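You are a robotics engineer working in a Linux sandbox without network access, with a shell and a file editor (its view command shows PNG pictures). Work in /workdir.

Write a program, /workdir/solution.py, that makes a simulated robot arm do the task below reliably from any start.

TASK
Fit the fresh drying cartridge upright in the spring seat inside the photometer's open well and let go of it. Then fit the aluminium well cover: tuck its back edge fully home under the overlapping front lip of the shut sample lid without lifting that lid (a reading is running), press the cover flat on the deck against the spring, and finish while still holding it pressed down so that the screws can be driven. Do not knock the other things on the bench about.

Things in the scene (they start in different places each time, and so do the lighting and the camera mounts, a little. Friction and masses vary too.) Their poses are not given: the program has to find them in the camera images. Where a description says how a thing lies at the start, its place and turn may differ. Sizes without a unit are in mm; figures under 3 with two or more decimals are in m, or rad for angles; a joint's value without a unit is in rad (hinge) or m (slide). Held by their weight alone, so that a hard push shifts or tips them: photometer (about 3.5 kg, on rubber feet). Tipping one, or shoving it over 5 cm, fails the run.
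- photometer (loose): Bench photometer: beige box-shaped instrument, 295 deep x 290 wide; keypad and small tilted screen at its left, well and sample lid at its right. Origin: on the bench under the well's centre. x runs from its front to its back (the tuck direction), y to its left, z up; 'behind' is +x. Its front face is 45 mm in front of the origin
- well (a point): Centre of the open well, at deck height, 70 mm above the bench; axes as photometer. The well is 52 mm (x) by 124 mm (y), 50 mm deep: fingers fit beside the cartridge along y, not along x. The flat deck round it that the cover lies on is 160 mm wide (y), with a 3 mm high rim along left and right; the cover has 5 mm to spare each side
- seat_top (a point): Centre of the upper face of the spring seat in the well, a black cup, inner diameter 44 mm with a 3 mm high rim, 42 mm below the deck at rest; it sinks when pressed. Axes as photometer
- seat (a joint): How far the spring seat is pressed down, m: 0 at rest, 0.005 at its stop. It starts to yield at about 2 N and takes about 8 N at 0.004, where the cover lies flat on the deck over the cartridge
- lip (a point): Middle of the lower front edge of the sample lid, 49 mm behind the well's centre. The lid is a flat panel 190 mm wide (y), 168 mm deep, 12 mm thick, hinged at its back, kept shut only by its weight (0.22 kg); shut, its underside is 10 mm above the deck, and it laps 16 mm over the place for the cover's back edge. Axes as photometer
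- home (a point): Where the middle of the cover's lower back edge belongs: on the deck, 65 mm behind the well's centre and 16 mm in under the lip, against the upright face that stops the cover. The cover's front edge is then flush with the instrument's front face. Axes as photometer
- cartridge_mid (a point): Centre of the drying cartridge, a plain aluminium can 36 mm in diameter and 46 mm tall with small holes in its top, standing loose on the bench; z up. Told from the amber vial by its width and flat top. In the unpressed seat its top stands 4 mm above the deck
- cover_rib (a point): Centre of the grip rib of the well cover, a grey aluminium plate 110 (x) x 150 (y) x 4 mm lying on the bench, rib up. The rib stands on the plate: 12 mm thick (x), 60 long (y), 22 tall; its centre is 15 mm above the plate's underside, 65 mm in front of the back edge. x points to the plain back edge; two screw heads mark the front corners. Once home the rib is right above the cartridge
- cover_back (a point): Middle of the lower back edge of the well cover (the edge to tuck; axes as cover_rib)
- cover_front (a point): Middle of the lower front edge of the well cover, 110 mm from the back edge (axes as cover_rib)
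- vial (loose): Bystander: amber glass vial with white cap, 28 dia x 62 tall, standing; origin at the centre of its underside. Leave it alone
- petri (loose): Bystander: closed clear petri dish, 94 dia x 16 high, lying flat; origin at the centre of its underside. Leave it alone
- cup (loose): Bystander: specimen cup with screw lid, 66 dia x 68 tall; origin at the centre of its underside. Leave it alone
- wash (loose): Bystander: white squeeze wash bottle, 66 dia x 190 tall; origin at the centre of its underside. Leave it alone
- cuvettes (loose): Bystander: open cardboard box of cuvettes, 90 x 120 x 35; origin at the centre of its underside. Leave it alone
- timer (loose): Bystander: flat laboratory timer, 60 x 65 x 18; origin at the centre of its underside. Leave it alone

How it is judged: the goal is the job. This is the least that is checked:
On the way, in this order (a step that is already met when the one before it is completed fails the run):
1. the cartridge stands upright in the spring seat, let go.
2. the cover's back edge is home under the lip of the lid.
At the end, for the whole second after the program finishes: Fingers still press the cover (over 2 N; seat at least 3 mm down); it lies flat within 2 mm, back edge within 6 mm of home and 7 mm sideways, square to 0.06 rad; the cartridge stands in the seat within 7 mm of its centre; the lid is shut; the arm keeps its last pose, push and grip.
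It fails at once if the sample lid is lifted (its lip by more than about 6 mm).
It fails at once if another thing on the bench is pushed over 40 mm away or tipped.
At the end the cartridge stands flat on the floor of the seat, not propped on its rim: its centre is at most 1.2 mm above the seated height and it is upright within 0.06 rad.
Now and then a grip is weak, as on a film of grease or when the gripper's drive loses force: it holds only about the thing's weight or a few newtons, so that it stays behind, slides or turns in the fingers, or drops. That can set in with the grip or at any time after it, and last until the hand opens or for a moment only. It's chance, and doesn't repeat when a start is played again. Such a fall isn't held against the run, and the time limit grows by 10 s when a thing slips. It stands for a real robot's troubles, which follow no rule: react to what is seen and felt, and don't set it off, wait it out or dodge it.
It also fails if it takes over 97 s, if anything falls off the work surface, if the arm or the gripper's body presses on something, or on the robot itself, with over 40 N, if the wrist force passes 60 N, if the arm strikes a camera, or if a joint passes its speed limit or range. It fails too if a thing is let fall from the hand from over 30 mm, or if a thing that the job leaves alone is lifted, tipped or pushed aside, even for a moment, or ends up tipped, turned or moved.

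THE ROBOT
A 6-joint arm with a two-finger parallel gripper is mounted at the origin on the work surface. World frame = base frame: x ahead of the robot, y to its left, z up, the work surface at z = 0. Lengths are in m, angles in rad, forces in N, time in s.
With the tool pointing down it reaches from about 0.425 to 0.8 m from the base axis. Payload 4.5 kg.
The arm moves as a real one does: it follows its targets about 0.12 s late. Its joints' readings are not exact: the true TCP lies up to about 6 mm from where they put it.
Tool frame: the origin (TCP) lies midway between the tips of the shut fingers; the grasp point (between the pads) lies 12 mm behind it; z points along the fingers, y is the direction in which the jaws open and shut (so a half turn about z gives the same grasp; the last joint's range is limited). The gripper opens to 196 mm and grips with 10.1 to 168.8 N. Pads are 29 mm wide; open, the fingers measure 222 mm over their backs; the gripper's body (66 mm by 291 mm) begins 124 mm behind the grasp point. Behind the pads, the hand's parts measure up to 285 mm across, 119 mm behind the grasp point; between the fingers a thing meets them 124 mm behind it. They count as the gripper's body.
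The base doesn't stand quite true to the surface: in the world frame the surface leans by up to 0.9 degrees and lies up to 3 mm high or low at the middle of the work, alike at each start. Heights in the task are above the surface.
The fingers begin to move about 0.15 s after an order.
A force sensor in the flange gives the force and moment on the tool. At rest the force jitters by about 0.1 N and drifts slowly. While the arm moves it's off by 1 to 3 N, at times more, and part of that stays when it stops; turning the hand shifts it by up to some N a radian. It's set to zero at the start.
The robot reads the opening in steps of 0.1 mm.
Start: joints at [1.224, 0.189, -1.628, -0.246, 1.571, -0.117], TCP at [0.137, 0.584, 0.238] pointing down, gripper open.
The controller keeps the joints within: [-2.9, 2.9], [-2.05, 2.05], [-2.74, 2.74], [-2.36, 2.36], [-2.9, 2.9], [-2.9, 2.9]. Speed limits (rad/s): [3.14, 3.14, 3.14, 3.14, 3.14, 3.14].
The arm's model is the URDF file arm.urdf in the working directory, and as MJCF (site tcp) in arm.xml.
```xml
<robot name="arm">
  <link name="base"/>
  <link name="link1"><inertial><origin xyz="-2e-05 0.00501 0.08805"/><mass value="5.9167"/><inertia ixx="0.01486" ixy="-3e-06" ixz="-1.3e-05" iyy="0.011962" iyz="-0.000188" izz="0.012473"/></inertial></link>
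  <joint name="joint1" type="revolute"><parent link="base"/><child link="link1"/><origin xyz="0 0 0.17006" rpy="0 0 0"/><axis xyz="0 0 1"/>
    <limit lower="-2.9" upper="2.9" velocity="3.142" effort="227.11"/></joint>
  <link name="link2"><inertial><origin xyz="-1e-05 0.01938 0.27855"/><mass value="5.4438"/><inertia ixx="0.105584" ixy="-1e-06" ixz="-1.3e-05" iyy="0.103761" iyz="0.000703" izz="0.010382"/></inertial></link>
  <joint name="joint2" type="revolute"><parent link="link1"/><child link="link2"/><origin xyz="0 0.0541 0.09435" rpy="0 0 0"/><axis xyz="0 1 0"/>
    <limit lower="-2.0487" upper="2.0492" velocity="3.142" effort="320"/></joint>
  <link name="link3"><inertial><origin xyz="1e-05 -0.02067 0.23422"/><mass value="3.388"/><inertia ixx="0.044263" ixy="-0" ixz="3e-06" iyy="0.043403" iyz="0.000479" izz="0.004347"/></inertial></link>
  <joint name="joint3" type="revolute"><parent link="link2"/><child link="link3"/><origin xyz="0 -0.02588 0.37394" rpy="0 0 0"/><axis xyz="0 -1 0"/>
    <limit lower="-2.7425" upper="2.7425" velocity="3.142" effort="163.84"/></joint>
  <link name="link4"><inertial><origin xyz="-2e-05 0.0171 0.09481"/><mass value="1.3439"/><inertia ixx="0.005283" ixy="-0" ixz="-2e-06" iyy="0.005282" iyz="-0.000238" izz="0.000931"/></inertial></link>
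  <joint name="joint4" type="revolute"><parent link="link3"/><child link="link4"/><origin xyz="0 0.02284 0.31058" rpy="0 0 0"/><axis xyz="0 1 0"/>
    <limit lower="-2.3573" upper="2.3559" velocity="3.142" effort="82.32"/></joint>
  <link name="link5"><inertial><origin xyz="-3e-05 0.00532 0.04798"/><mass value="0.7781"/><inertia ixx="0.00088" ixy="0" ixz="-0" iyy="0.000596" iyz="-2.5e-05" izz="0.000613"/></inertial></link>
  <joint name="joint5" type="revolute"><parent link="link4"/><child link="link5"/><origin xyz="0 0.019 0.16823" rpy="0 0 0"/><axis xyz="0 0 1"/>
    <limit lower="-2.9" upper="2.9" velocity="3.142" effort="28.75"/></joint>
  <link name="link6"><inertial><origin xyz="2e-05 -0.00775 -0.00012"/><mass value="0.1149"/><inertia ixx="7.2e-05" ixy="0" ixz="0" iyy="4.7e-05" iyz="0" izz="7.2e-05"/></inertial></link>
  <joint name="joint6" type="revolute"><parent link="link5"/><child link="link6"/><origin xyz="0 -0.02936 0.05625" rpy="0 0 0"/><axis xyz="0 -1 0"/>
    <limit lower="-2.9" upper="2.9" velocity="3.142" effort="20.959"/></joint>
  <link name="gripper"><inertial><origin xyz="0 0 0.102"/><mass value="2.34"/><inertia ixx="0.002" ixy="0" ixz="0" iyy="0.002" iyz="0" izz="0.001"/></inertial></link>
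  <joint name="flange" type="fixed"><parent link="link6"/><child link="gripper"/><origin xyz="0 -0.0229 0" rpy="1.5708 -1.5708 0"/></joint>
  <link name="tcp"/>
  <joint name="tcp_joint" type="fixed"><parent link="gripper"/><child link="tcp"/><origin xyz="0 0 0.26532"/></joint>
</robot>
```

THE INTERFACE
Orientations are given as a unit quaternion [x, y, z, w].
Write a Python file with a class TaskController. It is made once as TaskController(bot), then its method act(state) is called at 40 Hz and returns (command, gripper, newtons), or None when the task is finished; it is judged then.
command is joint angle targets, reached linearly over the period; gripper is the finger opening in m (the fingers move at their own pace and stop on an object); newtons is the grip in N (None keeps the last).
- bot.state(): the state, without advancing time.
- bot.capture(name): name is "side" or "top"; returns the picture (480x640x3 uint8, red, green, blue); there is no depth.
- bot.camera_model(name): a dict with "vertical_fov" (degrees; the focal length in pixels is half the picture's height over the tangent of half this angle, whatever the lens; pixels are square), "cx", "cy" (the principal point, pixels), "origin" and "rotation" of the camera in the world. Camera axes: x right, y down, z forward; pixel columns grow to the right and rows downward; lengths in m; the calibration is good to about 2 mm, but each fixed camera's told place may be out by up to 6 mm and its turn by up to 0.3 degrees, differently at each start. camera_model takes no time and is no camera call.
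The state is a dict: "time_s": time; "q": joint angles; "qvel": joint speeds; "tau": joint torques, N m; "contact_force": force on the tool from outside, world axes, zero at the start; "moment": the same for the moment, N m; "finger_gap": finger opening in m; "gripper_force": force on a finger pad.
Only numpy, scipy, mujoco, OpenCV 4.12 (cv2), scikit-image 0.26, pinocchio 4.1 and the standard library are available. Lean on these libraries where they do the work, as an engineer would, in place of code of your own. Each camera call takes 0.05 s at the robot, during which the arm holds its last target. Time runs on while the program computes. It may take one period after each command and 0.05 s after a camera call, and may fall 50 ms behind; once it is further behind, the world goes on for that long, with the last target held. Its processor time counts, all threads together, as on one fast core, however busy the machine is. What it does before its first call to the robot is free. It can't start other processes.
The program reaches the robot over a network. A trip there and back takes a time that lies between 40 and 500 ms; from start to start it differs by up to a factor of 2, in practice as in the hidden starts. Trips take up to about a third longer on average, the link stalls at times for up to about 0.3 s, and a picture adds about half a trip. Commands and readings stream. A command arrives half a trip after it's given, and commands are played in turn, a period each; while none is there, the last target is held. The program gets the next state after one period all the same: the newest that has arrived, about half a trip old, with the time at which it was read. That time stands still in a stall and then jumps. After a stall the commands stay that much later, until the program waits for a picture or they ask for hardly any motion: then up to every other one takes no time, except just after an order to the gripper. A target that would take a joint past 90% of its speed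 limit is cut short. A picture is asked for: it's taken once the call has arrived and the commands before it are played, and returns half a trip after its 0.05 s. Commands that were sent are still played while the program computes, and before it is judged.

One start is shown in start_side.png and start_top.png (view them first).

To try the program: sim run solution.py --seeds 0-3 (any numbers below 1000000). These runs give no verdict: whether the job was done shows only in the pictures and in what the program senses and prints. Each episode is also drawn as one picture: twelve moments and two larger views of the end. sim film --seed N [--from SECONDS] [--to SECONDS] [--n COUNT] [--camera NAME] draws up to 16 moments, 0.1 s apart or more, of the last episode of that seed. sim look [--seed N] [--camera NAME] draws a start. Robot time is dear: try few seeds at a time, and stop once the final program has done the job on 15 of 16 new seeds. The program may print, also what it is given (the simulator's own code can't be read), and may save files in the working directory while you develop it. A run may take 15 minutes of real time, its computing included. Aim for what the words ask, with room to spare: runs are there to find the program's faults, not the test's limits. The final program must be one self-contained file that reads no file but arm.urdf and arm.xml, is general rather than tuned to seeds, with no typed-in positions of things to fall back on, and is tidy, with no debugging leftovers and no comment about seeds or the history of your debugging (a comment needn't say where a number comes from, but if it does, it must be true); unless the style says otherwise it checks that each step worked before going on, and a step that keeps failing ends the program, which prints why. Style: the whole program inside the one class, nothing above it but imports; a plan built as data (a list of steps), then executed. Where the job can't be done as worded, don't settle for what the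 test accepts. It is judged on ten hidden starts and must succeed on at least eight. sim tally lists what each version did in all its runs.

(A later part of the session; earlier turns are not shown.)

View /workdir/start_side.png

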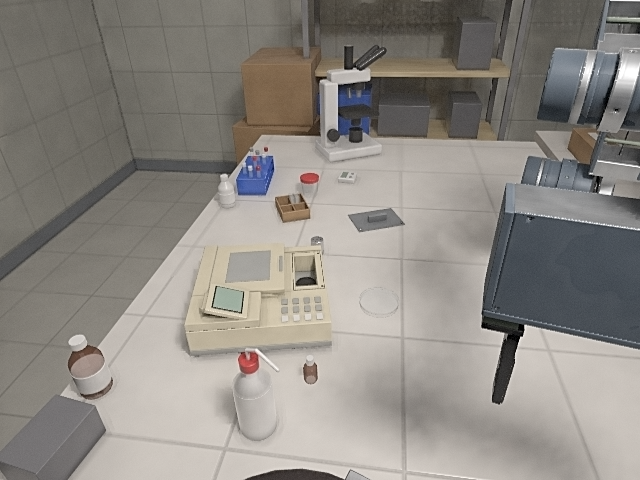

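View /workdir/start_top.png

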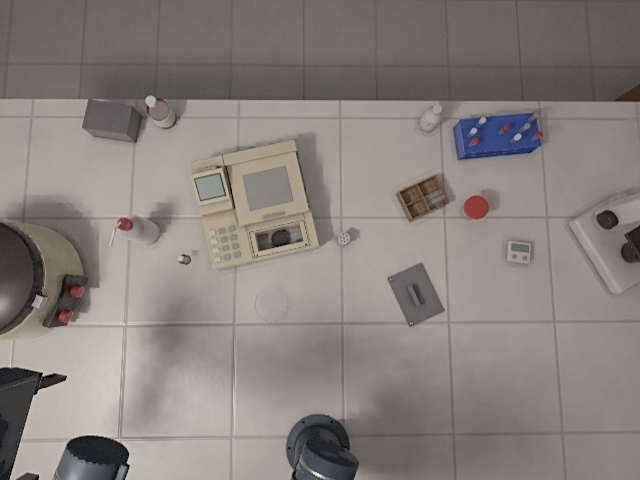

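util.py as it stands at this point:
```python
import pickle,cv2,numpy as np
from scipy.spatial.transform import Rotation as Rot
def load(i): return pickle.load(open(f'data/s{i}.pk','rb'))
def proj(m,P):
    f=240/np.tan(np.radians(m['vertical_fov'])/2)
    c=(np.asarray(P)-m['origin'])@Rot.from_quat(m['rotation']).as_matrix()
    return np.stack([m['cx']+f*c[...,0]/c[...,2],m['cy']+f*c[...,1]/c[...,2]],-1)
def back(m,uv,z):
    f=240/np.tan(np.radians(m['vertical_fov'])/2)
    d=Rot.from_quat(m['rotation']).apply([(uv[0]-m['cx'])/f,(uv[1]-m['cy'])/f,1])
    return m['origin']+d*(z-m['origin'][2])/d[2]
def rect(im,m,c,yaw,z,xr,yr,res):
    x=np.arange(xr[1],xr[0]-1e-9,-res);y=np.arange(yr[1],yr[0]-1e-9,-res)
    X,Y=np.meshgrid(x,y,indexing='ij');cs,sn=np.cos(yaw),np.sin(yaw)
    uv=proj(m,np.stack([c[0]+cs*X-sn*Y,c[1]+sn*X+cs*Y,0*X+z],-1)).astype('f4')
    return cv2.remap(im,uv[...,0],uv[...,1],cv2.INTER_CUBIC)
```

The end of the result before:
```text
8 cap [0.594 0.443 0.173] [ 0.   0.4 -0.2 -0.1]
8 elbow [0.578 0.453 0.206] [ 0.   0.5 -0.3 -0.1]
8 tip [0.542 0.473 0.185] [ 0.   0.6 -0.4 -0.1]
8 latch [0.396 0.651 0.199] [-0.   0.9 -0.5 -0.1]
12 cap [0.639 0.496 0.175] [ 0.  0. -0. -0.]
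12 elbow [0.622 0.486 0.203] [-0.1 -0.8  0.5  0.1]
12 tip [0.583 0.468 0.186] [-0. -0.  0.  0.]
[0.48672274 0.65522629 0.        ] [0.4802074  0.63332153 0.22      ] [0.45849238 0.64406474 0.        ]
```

```bash
cd /workdir; cat > solution.py <<'E'
import itertools

import cv2
import mujoco
import numpy as np
from scipy.optimize import least_squares


class TaskController:
    """Seats the drying cartridge in the photometer, then tucks in and presses the well cover.

    Poses are 4x4 matrices in the bench frame (z = 0 on the bench top). The camera mounts, the
    joint offsets and the things' poses are fitted together to edges seen in the pictures. The
    fingers are among the things seen, which ties the cameras to the hand.
    """

    class StepFailed(Exception):
        """A step found that it did not work; `resume` names another step to go on from."""

        def __init__(self, reason, resume=None):
            super().__init__(reason)
            self.resume = resume

    PERIOD = 0.025
    MAX_TRIES = 3
    JOINT_LIMITS = np.array([2.9, 2.05, 2.74, 2.36, 2.9, 2.9])
    REACH = (0.33, 0.82)        # things are searched for at these distances from the base axis
    SIDE_LIMIT = 0.62           # |y| beyond which the hand stays above the standing equipment

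    # Photometer, from the centre of the well.
    DECK, SEAT, LIP_X, HOME_X = 0.070, 0.028, 0.049, 0.065
    SEAT_PRELOAD, SEAT_RATE = 2.0, 1500.0
    BODY = ((-0.045, 0.250), (-0.100, 0.190))
    WELL = ((-0.026, 0.026), (-0.062, 0.062), (DECK,))
    LID_PANEL = ((0.083, 0.183), (-0.060, 0.060), (0.092,))
    PHOTOMETER_BOXES = (BODY + ((0, 0.076),),
                        ((LIP_X, 0.250), BODY[1], (0, 0.096)),
                        ((0.120, 0.230), (0.100, 0.195), (0, 0.140)))
    # Cartridge, from the centre of its underside.
    CAN_WIDTH, CAN_HEIGHT, CAN_HOLE_RING = 0.036, 0.046, 0.011
    # Cover, from the middle of its lower back edge.
    PLATE = ((-0.110, 0), (-0.075, 0.075), (0, 0.004))
    RIB_X, RIB_WIDTH = -0.065, 0.012
    SCREWS = ((-0.102, -0.067), (-0.102, 0.067))
    # Wash bottle: height of its cap, and (radius, bottom, top) of its body and its spout's sweep.
    CAP_HEIGHT = 0.168
    BOTTLE = ((0.034, 0, 0.190), (0.066, 0.175, 0.212))
    # Hand, in the tool frame. A finger's profile is (distance behind the tip, thickness).
    PAD_HALF_WIDTH, PAD_CENTRE = 0.0145, 0.012
    FINGER = ((0, 0.009), (0.035, 0.013), (0.080, 0.013))
    HAND_BOX = ((-0.035, 0.035), (-0.146, 0.146), (-0.250, -0.131))

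    # Expected size of each calibration error (turns in rad, then shifts in m).
    SPREAD = {"base": [0.01, 0.01, 1e-6, 1e-6, 1e-6, 0.004],
              "top": [0.0025] * 3 + [0.003] * 3,
              "side": [0.0025] * 3 + [0.003] * 3,
              "joints": [0.003] * 6}

    CREEP = 0.001               # m/s; a rigid contact is about 40 N/mm and is felt 0.5 s late
    CAN_GRIP, COVER_GRIP, PRESS_FORCE = 15.0, 40.0, 18.0

    def __init__(self, bot):
        cv2.setNumThreads(1)
        self.model = mujoco.MjModel.from_xml_path("arm.xml")
        self.data = mujoco.MjData(self.model)
        self.bot = bot
        self.state = self.target = self.lookout = None
        self.opening, self.grip = 0.054, self.CAN_GRIP
        self.fit = {name: np.zeros(6) for name in self.SPREAD}
        self.sightings = []
        self.cameras, self.pictures, self.overview = {}, {}, {}
        self.bottles = []
        self.held = None        # (thing, pose of the hand in the thing's frame)
        self.zero = np.zeros(3)
        self.plan = self._build_plan()
        self.runner = self._execute(self.plan)

    def act(self, state):
        self.state = state
        if self.target is None:
            self.target = np.array(state["q"], float)
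            self.lookout = self.target.copy()
        try:
            next(self.runner)
        except StopIteration:
            return None
        return self.target.copy(), self.opening, self.grip

    # ------------------------------------------------------------------ the plan

    def _build_plan(self):
        """Rows of (name, action, its arguments, step to go back to if it fails)."""
        return [
            ("survey", self._survey, ("photometer", "cover", "cartridge"), "survey"),
            ("calibrate at well", self._calibrate, ("photometer",), "calibrate at well"),
            ("calibrate at cartridge", self._calibrate, ("cartridge",), "calibrate at cartridge"),
            ("pick cartridge", self._pick_cartridge, (), "survey"),
            ("carry cartridge", self._carry_cartridge, (), "survey"),
            ("seat cartridge", self._seat_cartridge, (), "survey"),
            ("calibrate at cover", self._calibrate, ("cover",), "calibrate at cover"),
            ("inspect cartridge", self._inspect_cartridge, (), "survey"),
            ("pick cover", self._pick_cover, (), "survey"),
            ("carry cover", self._carry_cover, (), "survey"),
            ("gauge cover", self._gauge_cover, (), "survey"),
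            ("tuck cover", self._tuck_cover, (), "gauge cover"),
            ("press cover", self._press_cover, (), "gauge cover"),
        ]

    def _execute(self, plan):
        names = [row[0] for row in plan]
        failures = dict.fromkeys(names, 0)
        index = 0
        while index < len(plan):
            name, action, arguments, fallback = plan[index]
            try:
                yield from action(*arguments)
                print(f"{self.state['time_s']:5.1f} s  {name}: done")
                index += 1
            except self.StepFailed as failure:
                failures[name] += 1
                print(f"{self.state['time_s']:5.1f} s  {name}: {failure}")
                if failures[name] >= self.MAX_TRIES:
                    print(f"Giving up: '{name}' failed {self.MAX_TRIES} times ({failure}).")
                    return
                index = names.index(failure.resume or fallback)
        print("Finished: the cover is home and held down.")

    # ------------------------------------------------------------------ steps

    def _survey(self, *things):
        if np.abs(self.target - self.lookout).max() > 0.01:
            yield from self._travel(self.lookout)
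            yield from self._wait(0.2)
        self._take_pictures()
        self.overview = dict(self.pictures)
        finders = {"photometer": self._find_photometer, "cover": self._find_cover,
                   "cartridge": self._find_cartridge}
        for thing in things:
            self.sightings = [s for s in self.sightings if s["thing"] != thing]
            finders[thing]()
        self._adjust()
        self._find_bottles()

    def _calibrate(self, thing):
        """Shows the fingers to both cameras near a thing."""
        self.opening = 0.054
        yield from self._travel(self._showing_joints(self._pose(thing)[:3, 3]))
        yield from self._wait(0.25)
        self._take_pictures()
        gap = self.bot.state()["finger_gap"]
        seen = [self._sight(camera, "hand", self._fingers(gap), search=12,
                            visible=lambda points: points[:, 2] > -0.045)
                for camera in self.cameras]
        if not all(seen):
            raise self.StepFailed("the fingers were not made out in both pictures")
        self.sightings += seen
        self._adjust()

    def _pick_cartridge(self):
        can = self._pose("cartridge")
        grasp = self._cartridge_grasp(can)
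        self.opening, self.grip = 0.054, self.CAN_GRIP
        above = self._shift(0, 0, 0.105 - can[2, 3]) @ grasp
        yield from self._travel(self._joints(above))
        yield from self._line(grasp, speed=0.10)
        yield from self._close_on(self.CAN_WIDTH)
        self.held = ("cartridge", np.linalg.inv(can) @ grasp)
        yield from self._line(above, speed=0.08)

    def _carry_cartridge(self):
        in_hand = self.held[1]
        jaw_heading = np.arctan2(in_hand[1, 1], in_hand[0, 1])
        options = []
        for heading in (np.pi / 2, -np.pi / 2):
            turned = self._turn(0, 0, heading - jaw_heading) @ in_hand
            q = self._joints(self._pose("photometer") @ self._shift(0, 0, 0.100) @ turned, False)
            if q is not None:
                options.append((np.abs(q - self.target).sum(), q, turned))
        if not options:
            raise self.StepFailed("the well is out of reach")
        _, q, turned = min(options, key=lambda option: option[0])
        yield from self._travel(q, pace=0.7)
        self.held = ("cartridge", turned)
        yield from self._settle()
        self._check_hold(self.CAN_WIDTH)

    def _seat_cartridge(self):
        def at(height):
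            return self._pose("photometer") @ self._shift(0, 0, height) @ self.held[1]

        yield from self._tare()
        if not (yield from self._feel(at(self.SEAT + 0.005), 0.025, 5.0)):
            yield from self._settle()
            yield from self._tare()
            yield from self._feel(at(self.SEAT - 0.0035), 0.004, 2.5)
        yield from self._wait(0.6)
        error = yield from self._spring_top(at(self.SEAT))
        print("seat error", error, self._force())
        self._check_hold(self.CAN_WIDTH)
        yield from self._let_go(0.050)
        yield from self._line(at(0.105), speed=0.10)

    def _inspect_cartridge(self):
        well = self._pose("photometer")
        score, centre = self._match_holes(well[:2, 3], (0.03, 0.03), self.SEAT + self.CAN_HEIGHT, 0.0005)
        print("inspect", score, (centre - well[:2, 3]) * 1000)
        if score < 0.5 or np.linalg.norm(centre - well[:2, 3]) > 0.0045:
            raise self.StepFailed("the cartridge does not stand in the middle of the seat")
        yield

    def _pick_cover(self):
        cover, well = self._pose("cover"), self._pose("photometer")
        options = []
        for heading in (np.pi / 2, -np.pi / 2):
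            in_hand = self._shift(self.RIB_X, 0, self.PLATE[2][1]) @ self._downward(heading)
            pick = self._joints(self._shift(0, 0, 0.09) @ cover @ in_hand, False)
            place = self._joints(well @ self._shift(self.HOME_X, 0, 0.1) @ in_hand, False)
            if pick is not None and place is not None:
                turning = abs(pick[5] - self.target[5]) + 2 * abs(place[5] - pick[5])
                options.append((turning, pick, in_hand))
        if not options:
            raise self.StepFailed("the cover is out of reach")
        _, q, in_hand = min(options, key=lambda option: option[0])
        grasp = cover @ in_hand
        self.opening, self.grip = 0.034, self.COVER_GRIP
        yield from self._travel(q)
        yield from self._line(self._shift(0, 0, 0.003) @ grasp, speed=0.10)
        yield from self._settle()
        yield from self._tare()
        touch = yield from self._feel(self._shift(0, 0, -0.004) @ grasp, self.CREEP, 2.5)
        if not touch:
            raise self.StepFailed("the fingertips found no plate")
        print("plate error", (self._hand()[2, 3] - grasp[2, 3]) * 1000)
        grasp[2, 3] = self._hand()[2, 3] + 0.0004
        yield from self._line(grasp, speed=0.01)
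        yield from self._close_on(self.RIB_WIDTH)
        self.held = ("cover", np.linalg.inv(cover) @ grasp)
        yield from self._line(self._shift(0, 0, 0.102) @ grasp, speed=0.08)

    def _cover_at(self, back_x, height, tilt):
        """Hand pose that puts the cover's back edge `height` above the deck, front raised by `tilt`."""
        return (self._pose("photometer") @ self._shift(back_x, 0, self.DECK + height)
                @ self._turn(0, tilt, 0) @ self.held[1])

    def _carry_cover(self):
        yield from self._travel(self._joints(self._cover_at(self.LIP_X - 0.007, 0.032, 0)), pace=0.7)
        yield from self._settle()
        self._check_hold(self.RIB_WIDTH)
        self._take_pictures()

    def _gauge_cover(self):
        """Lowers the cover flat on to the sprung cartridge, short of the lip, to gauge its height."""
        back_x, proud = self.LIP_X - 0.007, self.SEAT + self.CAN_HEIGHT - self.DECK
        yield from self._line(self._cover_at(back_x, proud + 0.004, 0), speed=0.03)
        yield from self._settle()
        yield from self._tare()
        yield from self._feel(self._cover_at(back_x, 0.001, 0), 0.003, 2.0)
        yield from self._wait(0.6)
        error = yield from self._spring_top(self._cover_at(back_x, proud, 0))
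        print("gauge error", error, self._force())

    def _tuck_cover(self):
        yield from self._line(self._cover_at(self.LIP_X - 0.007, 0.0025, 0.15), speed=0.02)
        yield from self._line(self._cover_at(self.HOME_X - 0.003, 0.0025, 0.08), speed=0.015)
        yield from self._settle()
        yield from self._tare()
        if not (yield from self._feel(self._cover_at(self.HOME_X + 0.004, 0.0025, 0.08), self.CREEP, 3.0)):
            raise self.StepFailed("the back edge met no stop")
        cover = np.linalg.inv(self._pose("photometer")) @ self._hand() @ np.linalg.inv(self.held[1])
        self.home_x = cover[0, 3]
        print("stop at", cover[:3, 3] * 1000, self._force())

    def _press_cover(self):
        height = 0.0012
        yield from self._line(self._cover_at(self.home_x, 0.0025, 0.08), speed=0.01)
        yield from self._line(self._cover_at(self.home_x, height, 0), speed=0.005)
        steady = 0
        for _ in range(int(12 / self.PERIOD)):
            lack = self.PRESS_FORCE - self._force()[2]
            steady = steady + 1 if abs(lack) < 3 else 0
            if steady * self.PERIOD > 0.8:
                break
            height -= self.PERIOD * (0.0007 if lack > 9 else 3e-5 * lack)
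            self.target = self._joints(self._cover_at(self.home_x, height, 0))
            yield
        print("pressed at", height * 1000, self._force(), self.state["moment"])

    # ------------------------------------------------------------------ gripping and feeling

    def _close_on(self, width):
        """Shuts the fingers and checks that they stopped on something `width` wide."""
        yield from self._wait(0.1)
        self.opening = 0.0
        firm = 0
        for _ in range(int(2.5 / self.PERIOD)):
            firm = firm + 1 if self.state["gripper_force"] > 0.6 * self.grip else 0
            if firm > 3:
                break
            yield
        self._check_hold(width)

    def _check_hold(self, width):
        gap = self.state["finger_gap"]
        if abs(gap - width) > 0.002:
            raise self.StepFailed(f"the fingers are {gap * 1000:.0f} mm apart, not {width * 1000:.0f}")

    def _let_go(self, opening):
        self.opening, self.held = opening, None
        for _ in range(int(2.0 / self.PERIOD)):
            if self.state["finger_gap"] > opening - 0.006:
                return
            yield
        raise self.StepFailed("the fingers did not open")

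    def _mean_force(self):
        readings = []
        for _ in range(6):
            readings.append(self.state["contact_force"])
            yield
        return np.mean(readings, axis=0)

    def _tare(self):
        self.zero = yield from self._mean_force()

    def _force(self):
        return self.state["contact_force"] - self.zero

    def _feel(self, goal, speed, limit):
        """Moves straight at an even speed; stops and returns True when opposed by `limit` newtons."""
        start = self._hand(self.target)
        way = goal[:3, 3] - start[:3, 3]
        length = np.linalg.norm(way)
        count = max(1, int(length / speed / self.PERIOD))
        for i in range(1, count + int(0.5 / self.PERIOD)):
            if -self._force() @ way / length > limit:
                return True
            self.target = self._joints(self._between(start, goal, min(1, i / count)))
            yield
        return False

    def _spring_top(self, expected):
        """How far above the `expected` hand pose the seat's spring was met, from its force now."""
        push = ((yield from self._mean_force()) - self.zero)[2]
        return self._hand()[2, 3] - expected[2, 3] + max(0, push - self.SEAT_PRELOAD) / self.SEAT_RATE

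    # ------------------------------------------------------------------ motion

    def _wait(self, seconds):
        for _ in range(round(seconds / self.PERIOD)):
            yield

    def _settle(self):
        for _ in range(int(1.5 / self.PERIOD)):
            if np.abs(self.state["q"] - self.target).max() < 3e-4:
                return
            yield

    def _ease(self, seconds):
        """Minimum-jerk progress from 0 to 1, one value a period."""
        u = np.linspace(0, 1, int(seconds / self.PERIOD) + 2)[1:]
        return u ** 3 * (10 - 15 * u + 6 * u * u)

    def _line(self, goal, speed):
        """Moves the hand straight, at `speed` on average."""
        start = self._hand(self.target)
        for share in self._ease(max(0.3, np.linalg.norm(goal[:3, 3] - start[:3, 3]) / speed)):
            self.target = self._joints(self._between(start, goal, share))
            yield

    def _travel(self, goal, pace=1.0):
        """Moves in joint space, bowing the path where that keeps the hand clearer of tall things."""
        start = self.target.copy()
        middle = (start + goal) / 2
        pose = self._hand(middle)
        inward = -pose[:3, 3] * (1, 1, 0) / np.linalg.norm(pose[:2, 3])

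        def path(bow, shares):
            return [start + (goal - start) * s + bow * 4 * s * (1 - s) for s in shares]

        options = []
        for rise, pull in ((0, 0), (0.02, 0), (0, 0.06), (0.05, 0.06), (0, 0.12), (0.12, 0.06), (0.2, 0)):
            via = self._joints(self._shift(*(inward * pull + (0, 0, rise))) @ pose, False, middle)
            if via is not None:
                room = [self._clearance(self._hand(q)) for q in path(via - middle, np.linspace(0, 1, 15))]
                options.append((min(room), via - middle))
                if min(room) >= min(0.03, room[0], room[-1]) - 0.003:
                    break
        bow = max(options, key=lambda option: option[0])[1]
        turn = (np.abs(goal - start) + 2 * np.abs(bow)).max()
        distance = np.linalg.norm(self._hand(goal)[:3, 3] - self._hand(start)[:3, 3])
        for self.target in path(bow, self._ease(max(0.7, turn / 1.2, distance / 0.4) / pace)):
            yield

    def _clearance(self, hand):
        """Least distance from the hand to the photometer, the wash bottle and the side limit."""
        reach = min(self.opening, 0.054) / 2 + 0.013 if self.opening else 0.031
        local = np.vstack([
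            self._grid((-0.0145, 0.0145), (-reach, 0, reach), np.linspace(-0.13, 0, 7)),
            self._grid(self.HAND_BOX[0], np.linspace(*self.HAND_BOX[1], 13), (-0.131, -0.16, -0.19))])
        points = self._apply(hand, local)
        gaps = [np.maximum(self.SIDE_LIMIT - np.abs(points[:, 1]), points[:, 2] - 0.23)]
        inside = self._apply(np.linalg.inv(self._pose("photometer")), points)
        for box in self.PHOTOMETER_BOXES:
            low, high = np.transpose(box)
            gaps.append(np.maximum(low - inside, inside - high).max(axis=1))
        for centre, (radius, bottom, top) in itertools.product(self.bottles, self.BOTTLE):
            gaps.append(np.max([np.linalg.norm(points[:, :2] - centre, axis=1) - radius,
                                bottom - points[:, 2], points[:, 2] - top], axis=0))
        return np.min(gaps)

    def _cartridge_grasp(self, can):
        """The grasp with room to spare that leans least and needs the least turning."""
        options = []
        for heading, lean in itertools.product(np.arange(24) * np.pi / 12, (0, 0.15, -0.15, 0.3, -0.3)):
            grasp = (can @ self._shift(0, 0, 0.033 + 0.012 * abs(lean)) @ self._downward(heading)
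                     @ self._turn(0, lean, 0) @ self._shift(0, 0, self.PAD_CENTRE))
            room = min(self._clearance(self._shift(0, 0, z) @ grasp) for z in (0, 0.04, 0.1))
            turning = np.linalg.norm(self._turn_between(self._hand(self.target), grasp))
            options.append((min(room, 0.03) - 0.02 * abs(lean) - 0.002 * turning, room, grasp))
        for _, room, grasp in sorted(options, key=lambda option: -option[0]):
            if room > 0.004 and self._joints(grasp, False) is not None:
                print("grasp room", room, grasp[:3, 2])
                return grasp
        raise self.StepFailed("there is no room to grasp the cartridge")

    def _showing_joints(self, place):
        """A pose near `place` where both cameras see the fingers against a plain, light ground."""
        options = []
        spent = [self._hand(s["q"])[:3, 3] for s in self.sightings if s["thing"] == "hand"]
        for dx, dy in itertools.product(np.linspace(-0.15, 0.09, 9), np.linspace(-0.15, 0.15, 11)):
            tip = np.array([place[0] + dx, place[1] + dy, 0.125])
            sight_line = tip - self._camera("top")[:3, 3]
            slant = np.arctan2(sight_line[1], -sight_line[2])
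            roll = slant - 0.5 if slant > 0.18 else slant + 0.55
            pose = self._shift(*tip) @ self._turn(roll, 0, 0) @ self._downward(np.pi / 2)
            patch = self._apply(pose, self._grid((-0.02, 0, 0.02), np.linspace(-0.05, 0.05, 9), (-0.04, -0.015, 0.01)))
            shade = 0
            for camera, picture in self.overview.items():
                grey = self._sample(picture["grey"], self._project(camera, patch))
                shade += max(0, 0.85 - np.percentile(grey, 5) / np.median(picture["grey"][200:400, 200:450]))
            repeat = sum(np.linalg.norm(tip - other) < 0.06 for other in spent)
            options.append((np.hypot(dx, dy) + 0.5 * shade + 0.05 * repeat, pose))
        for _, pose in sorted(options, key=lambda option: option[0]):
            if np.hypot(*pose[:2, 3]) > 0.44 and self._clearance(pose) > 0.03:
                q = self._joints(pose, False)
                if q is not None:
                    return q
        raise self.StepFailed("there is no room to show the fingers to the cameras")

    # ------------------------------------------------------------------ kinematics

    def _hand(self, q=None):
        """Pose of the tool at the given joint readings (default: the newest)."""
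        self.data.qpos[:] = (self.state["q"] if q is None else q) + self.fit["joints"]
        mujoco.mj_kinematics(self.model, self.data)
        pose = np.eye(4)
        pose[:3, :3], pose[:3, 3] = self.data.site_xmat[0].reshape(3, 3), self.data.site_xpos[0]
        return self._rigid(self.fit["base"]) @ pose

    def _joints(self, pose, required=True, seed=None):
        """Joint targets for a tool pose, by damped Newton steps."""
        q = (self.target if seed is None else seed).copy()
        jacobian = np.zeros((6, 6))
        for _ in range(60):
            now = self._hand(q)
            error = np.r_[pose[:3, 3] - now[:3, 3], self._turn_between(now, pose)]
            if np.abs(error).max() < 2e-6:
                q[5] = (q[5] + np.pi) % (2 * np.pi) - np.pi
                if np.all(np.abs(q) < self.JOINT_LIMITS - (0.02 if required else 0.12)):
                    return q
                break
            mujoco.mj_comPos(self.model, self.data)
            mujoco.mj_jacSite(self.model, self.data, jacobian[:3], jacobian[3:], 0)
            step = np.linalg.solve(jacobian.T @ jacobian + 1e-5 * np.eye(6), jacobian.T @ error)
            q += step / max(1, np.abs(step).max() / 0.4)
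        if required:
            raise self.StepFailed("a pose is out of the arm's reach")
        return None

    @staticmethod
    def _rigid(vector):
        """Pose from a rotation vector followed by a position."""
        pose = np.eye(4)
        pose[:3, :3], pose[:3, 3] = cv2.Rodrigues(np.array(vector[:3], float))[0], vector[3:]
        return pose

    def _shift(self, x, y, z):
        return self._rigid((0, 0, 0, x, y, z))

    def _turn(self, x, y, z):
        return self._rigid((x, y, z, 0, 0, 0))

    def _downward(self, heading):
        return self._turn(0, 0, heading) @ self._turn(np.pi, 0, 0)

    @staticmethod
    def _turn_between(start, goal):
        quaternion, vector = np.zeros(4), np.zeros(3)
        mujoco.mju_mat2Quat(quaternion, (goal[:3, :3] @ start[:3, :3].T).ravel())
        mujoco.mju_quat2Vel(vector, quaternion, 1)
        return vector

    def _between(self, start, goal, share):
        pose = self._turn(*(share * self._turn_between(start, goal))) @ start
        pose[:3, 3] = start[:3, 3] + share * (goal[:3, 3] - start[:3, 3])
        return pose

    @staticmethod
    def _apply(pose, points):
        return points @ pose[:3, :3].T + pose[:3, 3]

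    @staticmethod
    def _grid(*axes):
        return np.array(list(itertools.product(*axes)), float)

    # ------------------------------------------------------------------ cameras and the joint fit

    def _take_pictures(self):
        for name in ("top", "side"):
            colour = self.bot.capture(name).astype(np.float32)
            self.pictures[name] = {"colour": colour, "grey": cv2.cvtColor(colour, cv2.COLOR_RGB2GRAY)}
            if name not in self.cameras:
                told = self.bot.camera_model(name)
                rotation, pose = np.zeros(9), self._shift(*told["origin"])
                mujoco.mju_quat2Mat(rotation, np.roll(told["rotation"], 1))
                pose[:3, :3] = rotation.reshape(3, 3)
                focal = len(colour) / 2 / np.tan(np.radians(told["vertical_fov"]) / 2)
                self.cameras[name] = (pose, focal, np.array([told["cx"], told["cy"]]))

    def _camera(self, name):
        return self._rigid(self.fit["base"]) @ self.cameras[name][0] @ self._rigid(self.fit[name])

    def _project(self, name, points):
        pose, (_, focal, centre) = self._camera(name), self.cameras[name]
        local = (points - pose[:3, 3]) @ pose[:3, :3]
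        return centre + focal * local[..., :2] / local[..., 2:]

    def _pose(self, thing, q=None):
        if thing == "hand":
            return self._hand(q)
        x, y, heading = self.fit[thing]
        return self._rigid((0, 0, heading, x, y, 0))

    def _adjust(self):
        """Fits the calibration and the things' poses to all sightings."""
        names = list(self.SPREAD) + sorted({s["thing"] for s in self.sightings} - {"hand"})
        cuts = np.cumsum([len(self.fit[name]) for name in names])[:-1]

        def residuals(vector):
            self.fit.update(zip(names, np.split(vector, cuts)))
            rows = [self.fit[name] / spread for name, spread in self.SPREAD.items()]
            for s in self.sightings:
                pixels = self._project(s["camera"], self._apply(self._pose(s["thing"], s["q"]), s["points"]))
                rows.append(((pixels - s["pixels"]) * s["normals"]).sum(axis=1) * s["weight"])
            return np.concatenate(rows)

        start = np.concatenate([self.fit[name] for name in names])
        residuals(least_squares(residuals, start, method="lm", x_scale="jac", max_nfev=3 * len(start)).x)

    # ------------------------------------------------------------------ finding things

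    @staticmethod
    def _sample(picture, pixels):
        pixels = np.asarray(pixels, np.float32)
        flat = pixels.reshape(len(pixels), -1, 2)
        values = cv2.remap(picture, flat, None, cv2.INTER_CUBIC, borderMode=cv2.BORDER_REPLICATE)
        return values.reshape(pixels.shape[:-1] + picture.shape[2:])

    def _plan_view(self, picture, centre, half, height, step):
        """The top picture redrawn on a level plane; returns it with its cells' x and y."""
        x, y = np.meshgrid(*[c + np.arange(-h, h + step / 2, step) for c, h in zip(centre, half)], indexing="ij")
        pixels = self._project("top", np.dstack([x, y, np.full_like(x, height)]))
        return self._sample(picture, pixels), x, y

    def _match(self, view, draw, radius, step, headings):
        """Best normalised correlation with a turned pattern: (score, x, y, heading).

        draw(x, y) gives the pattern's values, NaN where the picture does not matter.
        """
        picture, xs, ys = view
        picture = picture - picture.mean()
        distance = np.hypot(xs, ys)
        allowed = (distance > self.REACH[0]) & (distance < self.REACH[1])
        axis = np.arange(-round(radius / step), round(radius / step) + 1) * step
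        u, v = np.meshgrid(axis, axis, indexing="ij")
        best, last_mask = (-1, 0, 0, 0), None
        for heading in headings:
            c, s = np.cos(heading), np.sin(heading)
            pattern = draw(c * u + s * v, c * v - s * u)
            mask = np.isfinite(pattern)
            if last_mask is None or not np.array_equal(mask, last_mask):
                last_mask, window = mask, (mask / mask.sum()).astype(np.float32)
                variance = cv2.filter2D(picture ** 2, -1, window) - cv2.filter2D(picture, -1, window) ** 2
                spread = np.sqrt(np.maximum(variance, 0) + 0.015 ** 2)
            kernel = np.nan_to_num((pattern - np.nanmean(pattern)) / np.nanstd(pattern)) * window
            score = cv2.filter2D(picture, -1, kernel.astype(np.float32)) / spread * allowed
            cell = np.unravel_index(score.argmax(), score.shape)
            best = max(best, (score[cell], xs[cell], ys[cell], heading))
        return best

    @staticmethod
    def _within(x, y, box, margin=0.0):
        return ((x > box[0][0] - margin) & (x < box[0][1] + margin)
                & (y > box[1][0] - margin) & (y < box[1][1] + margin))

    def _find_photometer(self):
        red, green, blue = cv2.split(self.pictures["top"]["colour"])
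        beige = (red + green - 2 * blue) / (red + green + blue + 30)

        def draw(x, y):
            casing = self._within(x, y, self.BODY) & ~self._within(x, y, self.WELL) & ~self._within(x, y, self.LID_PANEL)
            return np.where(self._within(x, y, self.BODY, 0.025), casing, np.nan)

        view = self._plan_view(cv2.blur(beige, (3, 3)), (0.62, 0), (0.36, 0.55), 0.08, 0.008)
        rough = self._match(view, draw, 0.35, 0.008, np.arange(-1.5, 1.51, 0.1))
        view = self._plan_view(beige, rough[1:3], (0.35, 0.35), 0.08, 0.004)
        score, *pose = self._match(view, draw, 0.35, 0.004, rough[3] + np.linspace(-0.075, 0.075, 7))
        self.fit["photometer"] = np.array(pose)
        self._outline("photometer", [self._grid(*self.WELL), self._grid(*self.LID_PANEL)], score)

    def _find_cover(self):
        grey = self.pictures["top"]["grey"]
        half = (self.PLATE[0][1] - self.PLATE[0][0]) / 2

        def draw(x, y):
            return np.where(self._within(x - half, y, self.PLATE, 0.014), ~self._within(x - half, y, self.PLATE), np.nan)

        view = self._plan_view(np.log(cv2.blur(grey, (2, 2)) + 10), (0.5, 0), (0.3, 0.68), self.PLATE[2][1], 0.005)
        score, x, y, heading = self._match(view, draw, 0.115, 0.005, np.arange(36) * np.pi / 36)
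        self.fit["cover"] = np.array([x + half * np.cos(heading), y + half * np.sin(heading), heading])
        outline = [self._grid(*self.PLATE)]
        self._outline("cover", outline, score)
        ends = [self._pose("cover"), self._pose("cover") @ self._shift(-2 * half, 0, 0) @ self._turn(0, 0, np.pi)]
        patch = self._grid(np.linspace(-0.004, 0.004, 7), np.linspace(-0.004, 0.004, 7), (0.005,))
        glints = [sum(self._sample(grey, self._project("top", self._apply(end, patch + (*screw, 0)))).std()
                      for screw in self.SCREWS) for end in ends]
        print("glints", glints)
        if max(glints) < 1.5 * min(glints):
            raise self.StepFailed("the cover's front cannot be told from its back")
        if glints[1] > glints[0]:
            self.fit["cover"] = np.r_[ends[1][:2, 3], self.fit["cover"][2] + np.pi]
            for s in self.sightings:
                if s["thing"] == "cover":
                    s["points"] = self._apply(np.linalg.inv(ends[1]) @ ends[0], s["points"])

    def _match_holes(self, centre, half, height, step):
        """Finds the seven holes in the cartridge's top: (score, position)."""
        angles = np.arange(6) * np.pi / 3
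        holes = np.vstack([(0, 0), self.CAN_HOLE_RING * np.c_[np.cos(angles), np.sin(angles)]])

        def draw(x, y):
            spots = sum(np.exp(-((x - a) ** 2 + (y - b) ** 2) / (2 * 0.0017 ** 2)) for a, b in holes)
            return np.where(np.hypot(x, y) < 0.0148, -spots, np.nan)

        view = self._plan_view(np.log(self.pictures["top"]["grey"] + 10), centre, half, height, step)
        score, x, y, _ = self._match(view, draw, 0.015, step, np.arange(6) * np.pi / 18)
        return score, np.array([x, y])

    def _find_cartridge(self):
        _, rough = self._match_holes((0.5, 0), (0.28, 0.6), self.CAN_HEIGHT, 0.0013)
        score, centre = self._match_holes(rough, (0.02, 0.02), self.CAN_HEIGHT, 0.0004)
        print("holes", score)
        if score < 0.6:
            raise self.StepFailed("no upright cartridge is to be seen")
        self.fit["cartridge"] = np.r_[centre, 0]
        pixel = self._project("top", np.r_[centre, self.CAN_HEIGHT])
        self.sightings.append({"camera": "top", "thing": "cartridge", "q": None, "weight": 4.0,
                               "points": np.array([(0, 0, self.CAN_HEIGHT)] * 2),
                               "pixels": np.array([pixel] * 2), "normals": np.eye(2)})

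    def _find_bottles(self):
        """Takes for a wash bottle whatever is red in both pictures at the height of its cap."""
        redness = {}
        for name, picture in self.pictures.items():
            red, green, blue = cv2.split(picture["colour"])
            redness[name] = (red > 1.6 * np.maximum(green, blue) + 8).astype(np.float32)
        view, x, y = self._plan_view(redness["top"], (0.55, 0), (0.3, 0.62), self.CAP_HEIGHT, 0.003)
        count, labels = cv2.connectedComponents((view > 0.5).astype(np.uint8))
        self.bottles = []
        for label in range(1, count):
            blob = labels == label
            points = np.c_[x[blob], y[blob], np.full(blob.sum(), self.CAP_HEIGHT)]
            if len(points) > 30 and self._sample(redness["side"], self._project("side", points)).mean() > 0.3:
                self.bottles.append(points[:, :2].mean(axis=0))

    def _outline(self, thing, shapes, score):
        """Refines a roughly found thing by its edges, in the top picture and then the side one."""
        print(thing, "score", score)
        for camera, search in (("top", 4), ("side", 10)):
            seen = self._sight(camera, thing, shapes, search)
            if seen:
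                self.sightings.append(seen)
                self._adjust()
            elif camera == "top":
                raise self.StepFailed(f"the {thing} was not found")

    def _fingers(self, gap):
        return [np.array([(x, side * (gap / 2 + y), -back) for back, thickness in self.FINGER
                          for x in (-self.PAD_HALF_WIDTH, self.PAD_HALF_WIDTH) for y in (0, thickness)])
                for side in (-1, 1)]

    def _sight(self, camera, thing, shapes, search, visible=None):
        """Measures the outlines of dark convex shapes fixed to a thing; None if they are not there."""
        pose, grey = self._pose(thing, self.target), self.pictures[camera]["grey"]
        points, normals = [], []
        for corners in shapes:
            pixels = self._project(camera, self._apply(pose, corners))
            hull = cv2.convexHull(pixels.astype(np.float32), returnPoints=False).ravel()
            for a, b in zip(hull, np.roll(hull, -1)):
                side = pixels[b] - pixels[a]
                length = np.linalg.norm(side)
                for along in np.linspace(1.2, length - 1.2, max(0, int(length - 1.4))):
                    points.append(corners[a] + (corners[b] - corners[a]) * along / length)
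                    normals.append((side[1] / length, -side[0] / length))
        points, normals = np.array(points), np.array(normals)
        if visible:
            keep = visible(points)
            points, normals = points[keep], normals[keep]
        pixels = self._project(camera, self._apply(pose, points))

        shifts = self._grid(*[np.arange(-search, search + 1)] * 2)
        outer, inner = (self._sample(grey, shifts[:, None] + pixels + side * normals) for side in (1.3, -1.3))
        contrast = np.clip((outer - inner) / (outer + inner + 20), -0.05, 0.25)
        pixels = pixels + shifts[(contrast / np.sqrt(np.abs(contrast) + 0.02)).mean(axis=1).argmax()]

        # The outline may still shift, turn and swell; edges that do not go along are dropped.
        arm = (pixels - pixels.mean(axis=0)) / 20
        modes = np.c_[normals, arm[:, 0] * normals[:, 1] - arm[:, 1] * normals[:, 0], np.ones(len(arm))]
        amounts = np.zeros(4)
        for reach in (2.5, 1.5):
            steps = (modes @ amounts)[:, None] + np.arange(-reach - 0.7, reach + 0.71, 0.1)
            profile = self._sample(grey, pixels[:, None] + steps[..., None] * normals[:, None])
            rise = profile[:, 14:] - profile[:, :-14]
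            offsets = steps[np.arange(len(steps)), rise.argmax(axis=1) + 7]
            good = rise.max(axis=1) > 5
            if good.mean() < 0.5:
                return None
            amounts = least_squares(lambda a: modes[good] @ a - offsets[good], amounts,
                                    loss="cauchy", f_scale=reach / 5).x
        good &= np.abs(modes @ amounts - offsets) < 0.7
        print("  sight", camera, thing, round(good.mean(), 2), amounts.round(2))
        if good.mean() < 0.6:
            return None
        pixels = pixels + (offsets - amounts[3])[:, None] * normals
        return {"camera": camera, "thing": thing, "q": self.target.copy(), "points": points[good],
                "pixels": pixels[good], "normals": normals[good], "weight": 9 / np.sqrt(good.sum())}
E
cat > off.py <<'E'
from util import *
import sys,time,importlib
from solution import TaskController as T
np.set_printoptions(precision=4,suppress=True,linewidth=160)
class Bot:
    def __init__(s,d):s.d=d
    def capture(s,n):return s.d[n]
    def camera_model(s,n):return s.d[n+'_m']
    def state(s):return s.d['st']
def start(d):
    t=T(Bot(d));t.state=d['st'];t.target=d['st']['q'].copy();t.lookout=t.target.copy()
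    list(t._survey('photometer','cover','cartridge'));return t
if __name__=='__main__':
  B=[]
  for i in range(16):
    t0=time.process_time()
    try:t=start(load(i))
    except T.StepFailed as e: print(i,'FAIL',e);continue
    print(i,round(time.process_time()-t0,2),*[t.fit[k] for k in('photometer','cover','cartridge','base')],t.bottles);B.append(t.fit['base'])
  print(np.mean(B,0),np.std(B,0))
E
OMP_NUM_THREADS=1 python off.py
```

```text
photometer score 0.55143756
  sight top photometer 1.0 [ 0.2  -0.05  0.07 -0.1 ]
  sight side photometer 0.93 [-0.34  0.48 -0.06 -0.25]
cover score 0.8413744
  sight top cover 0.96 [ 0.1  -0.33 -0.58 -0.01]
  sight side cover 0.96 [-0.15 -0.42 -0.18 -0.23]
glints [np.float32(34.30307), np.float32(5.0058985)]
holes 0.7390884
0 1.14 [0.5917 0.0444 0.2242] [ 0.5121 -0.2128  2.125 ] [0.5497 0.4201 0.    ] [-0.0045  0.0011 -0.      0.     -0.     -0.0015] [array([0.5491, 0.5212])]
photometer score 0.53997713
  sight top photometer 0.97 [ 0.47 -0.2   0.48  0.08]
  sight side photometer 0.98 [-0.95  0.31 -0.24 -0.1 ]
cover score 0.8315302
  sight top cover 0.99 [-0.3  -0.17  0.63  0.34]
  sight side cover 0.98 [-0.13 -0.22 -0.15 -0.11]
glints [np.float32(3.6806138), np.float32(34.06707)]
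holes 0.73660725
1 1.12 [ 0.585   0.1195 -0.2436] [ 0.4024 -0.3819  4.1605] [0.4427 0.3945 0.    ] [-0.0065 -0.0029 -0.     -0.      0.     -0.001 ] [array([0.6206, 0.4738])]
photometer score 0.4460892
  sight top photometer 1.0 [-0.03 -0.75  0.71  0.03]
  sight side photometer 1.0 [-0.46 -0.2  -0.03 -0.04]
cover score 0.9091784
  sight top cover 0.99 [ 0.41 -0.16 -0.76  0.06]
  sight side cover 1.0 [-0.23 -0.34  0.03 -0.18]
glints [np.float32(32.033043), np.float32(4.666827)]
holes 0.71249825
2 1.12 [ 0.6338  0.0204 -0.2087] [ 0.41   -0.3769  2.745 ] [ 0.4908 -0.1251  0.    ] [-0.0056  0.0025  0.     -0.     -0.     -0.0002] []
photometer score 0.50140387
  sight top photometer 0.99 [-0.63 -0.22  0.26 -0.05]
  sight side photometer 0.95 [-0.14 -0.18  0.    0.01]
cover score 0.85128844
  sight top cover 0.98 [ 0.57 -0.5  -0.51  0.15]
  sight side cover 1.0 [ 0.07  0.27 -0.19 -0.05]
glints [np.float32(5.376587), np.float32(35.85334)]
holes 0.7747206
3 1.44 [ 0.6172 -0.0302  0.0381] [ 0.4246 -0.3571  3.6914] [0.5632 0.2897 0.    ] [-0.0045 -0.0008 -0.      0.      0.     -0.0008] [array([0.5694, 0.4388])]
photometer score 0.55749094
  sight top photometer 0.98 [ 0.44 -0.02 -0.23 -0.14]
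  sight side photometer 0.97 [-0.15 -0.26 -0.18 -0.16]
cover score 0.8443632
  sight top cover 0.98 [-0.21 -0.37 -0.58  0.23]
  sight side cover 1.0 [-0.27  0.4  -0.07 -0.19]
glints [np.float32(26.804865), np.float32(4.2977505)]
holes 0.7746262
4 1.44 [ 0.6004 -0.0274 -0.2095] [ 0.448  -0.3243  2.5632] [ 0.516  -0.1693  0.    ] [-0.0042 -0.0032 -0.     -0.      0.     -0.001 ] [array([0.6181, 0.4497])]
photometer score 0.52695507
  sight top photometer 0.92 [-0.23 -0.61  0.29 -0.03]
  sight side photometer 0.94 [-0.5   0.21 -0.05 -0.03]
cover score 0.864984
  sight top cover 1.0 [-0.05 -0.19 -0.57  0.04]
  sight side cover 1.0 [-0.    0.1  -0.23 -0.15]
glints [np.float32(39.17044), np.float32(3.8079863)]
holes 0.7338138
5 1.48 [ 0.5258  0.1623 -0.1108] [ 0.5365 -0.3361  0.9913] [ 0.5086 -0.1242  0.    ] [-0.0073  0.0011 -0.      0.     -0.     -0.0014] [array([0.6201, 0.4798])]
photometer score 0.5689527
  sight top photometer 0.99 [ 0.31 -0.47 -0.26 -0.05]
  sight side photometer 0.97 [-0.28 -0.57  0.05  0.02]
cover score 0.8900594
  sight top cover 0.95 [-0.01 -0.28 -0.85 -0.  ]
  sight side cover 0.95 [-0.41  0.34  0.01 -0.15]
glints [np.float32(3.8474247), np.float32(29.872372)]
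holes 0.78479266
6 1.48 [ 0.5884 -0.0833 -0.0614] [ 0.536  -0.3556  5.5398] [0.3496 0.3386 0.    ] [-0.004   0.0032 -0.     -0.     -0.     -0.0014] [array([0.5562, 0.5042])]
photometer score 0.5179793
  sight top photometer 0.97 [-0.5  -0.39  0.7   0.04]
  sight side photometer 0.96 [ 0.03 -0.09 -0.07 -0.04]
cover score 0.8480041
  sight top cover 1.0 [ 0.03 -0.12  0.54  0.09]
  sight side cover 0.97 [ 0.18 -0.29 -0.11 -0.11]
glints [np.float32(19.178152), np.float32(3.4924178)]
holes 0.730279
7 1.45 [ 0.6137  0.1773 -0.1341] [ 0.4377 -0.3358  2.1552] [ 0.4553 -0.0215  0.    ] [-0.0051 -0.0018 -0.      0.      0.     -0.001 ] [array([0.5919, 0.4651])]
photometer score 0.5128374
  sight top photometer 0.94 [ 0.25 -0.48 -0.36  0.08]
  sight side photometer 0.93 [-0.92  0.45 -0.12 -0.1 ]
cover score 0.79888743
  sight top cover 0.73 [ 0.55 -0.14  0.64 -0.45]
  sight side cover 0.61 [0.05 0.42 0.85 0.38]
glints [np.float32(2.49863), np.float32(7.226098)]
holes 0.81553406
8 1.48 [0.559  0.1069 0.1537] [0.6692 0.1385 3.2587] [0.5212 0.5059 0.    ] [-0.0177 -0.006   0.      0.      0.     -0.0046] [array([0.5981, 0.4551])]
photometer score 0.5418178
  sight top photometer 1.0 [-0.59 -0.79  0.39 -0.02]
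  sight side photometer 0.96 [-0.69 -0.12 -0.22 -0.1 ]
cover score 0.83152217
  sight top cover 0.99 [ 0.09 -0.17 -0.99  0.08]
  sight side cover 0.98 [ 0.1   0.45 -0.18 -0.19]
glints [np.float32(38.235306), np.float32(4.2938323)]
holes 0.64856637
9 1.47 [0.655  0.0554 0.1356] [ 0.458  -0.1711  1.5381] [0.5264 0.2987 0.    ] [-0.0047 -0.0027  0.      0.      0.      0.0005] [array([0.6199, 0.5074])]
photometer score 0.49926347
  sight top photometer 0.97 [ 0.39 -0.57  0.58 -0.13]
  sight side photometer 0.99 [-0.72  0.21 -0.12 -0.02]
cover score 0.882243
  sight top cover 0.98 [ 0.17  0.07 -0.47 -0.05]
  sight side cover 1.0 [-0.12 -0.47 -0.14 -0.19]
glints [np.float32(32.110603), np.float32(3.8239787)]
holes 0.8264376
10 1.49 [ 0.5439 -0.0391 -0.1757] [ 0.5598 -0.3069  1.1605] [0.3912 0.388  0.    ] [-0.0067 -0.0005 -0.      0.      0.     -0.0018] []
photometer score 0.59314805
  sight top photometer 0.96 [ 0.74 -0.09 -0.3  -0.08]
  sight side photometer 0.98 [-0.62 -0.1  -0.13 -0.13]
cover score 0.8697321
  sight top cover 0.99 [ 0.18  0.11 -0.2   0.05]
  sight side cover 1.0 [ 0.06 -0.46  0.04 -0.15]
glints [np.float32(4.984329), np.float32(39.10158)]
holes 0.84828323
11 1.48 [ 0.6181  0.0129 -0.2302] [ 0.588  -0.3243  4.8106] [0.4423 0.3728 0.    ] [-0.0069  0.0007 -0.      0.     -0.     -0.0022] []
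photometer score 0.53996134
  sight top photometer 1.0 [ 0.46  0.02  0.17 -0.02]
  sight side photometer 0.93 [-0.14 -0.11 -0.19 -0.2 ]
cover score 0.7240013
  sight top cover 0.74 [-0.24 -0.35 -0.17 -0.44]
  sight side cover 0.45 [ 0.21  0.02 -0.19  0.06]
glints [np.float32(2.3627477), np.float32(3.1169472)]
12 FAIL the cover's front cannot be told from its back
photometer score 0.5730011
  sight top photometer 0.99 [-0.47 -0.25  0.49  0.09]
  sight side photometer 0.93 [-0.39  0.21 -0.24 -0.19]
cover score 0.86330444
  sight top cover 0.97 [ 0.05 -0.12 -0.89  0.14]
  sight side cover 0.98 [-0.28 -0.48 -0.26 -0.21]
glints [np.float32(39.051872), np.float32(3.7727046)]
holes 0.7793573
13 1.07 [ 0.5751  0.0946 -0.1205] [ 0.435  -0.2184  1.0071] [ 0.4445 -0.0033  0.    ] [-0.0033 -0.0015  0.     -0.     -0.     -0.0033] []
photometer score 0.43948773
  sight top photometer 0.98 [ 0.12 -0.53 -0.67  0.04]
  sight side photometer 0.94 [-0.36 -0.48 -0.05 -0.26]
cover score 0.85544604
  sight top cover 1.0 [ 0.41 -0.55 -0.38  0.05]
  sight side cover 0.98 [-0.31  0.15 -0.12 -0.24]
glints [np.float32(41.724236), np.float32(4.317256)]
holes 0.70602196
14 1.39 [ 0.5643 -0.0624  0.1889] [ 0.594  -0.31    1.1556] [0.4037 0.3165 0.    ] [-0.0085  0.0025  0.      0.      0.     -0.0019] []
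photometer score 0.46670175
  sight top photometer 1.0 [ 0.27  0.1  -0.48  0.01]
  sight side photometer 0.96 [-0.33 -0.65 -0.22 -0.19]
cover score 0.78817624
  sight top cover 0.94 [ 0.01  0.17 -0.01  0.26]
  sight side cover 0.99 [-0.05 -0.33 -0.13 -0.1 ]
glints [np.float32(56.140198), np.float32(3.3862782)]
holes 0.72070533
15 1.44 [ 0.6455  0.045  -0.2217] [ 0.6402 -0.221   0.4368] [0.4245 0.034  0.    ] [-0.0076 -0.0036 -0.      0.     -0.     -0.002 ] []
[-0.0065 -0.0008 -0.      0.     -0.     -0.0016] [0.0034 0.0026 0.     0.     0.     0.0012]
```

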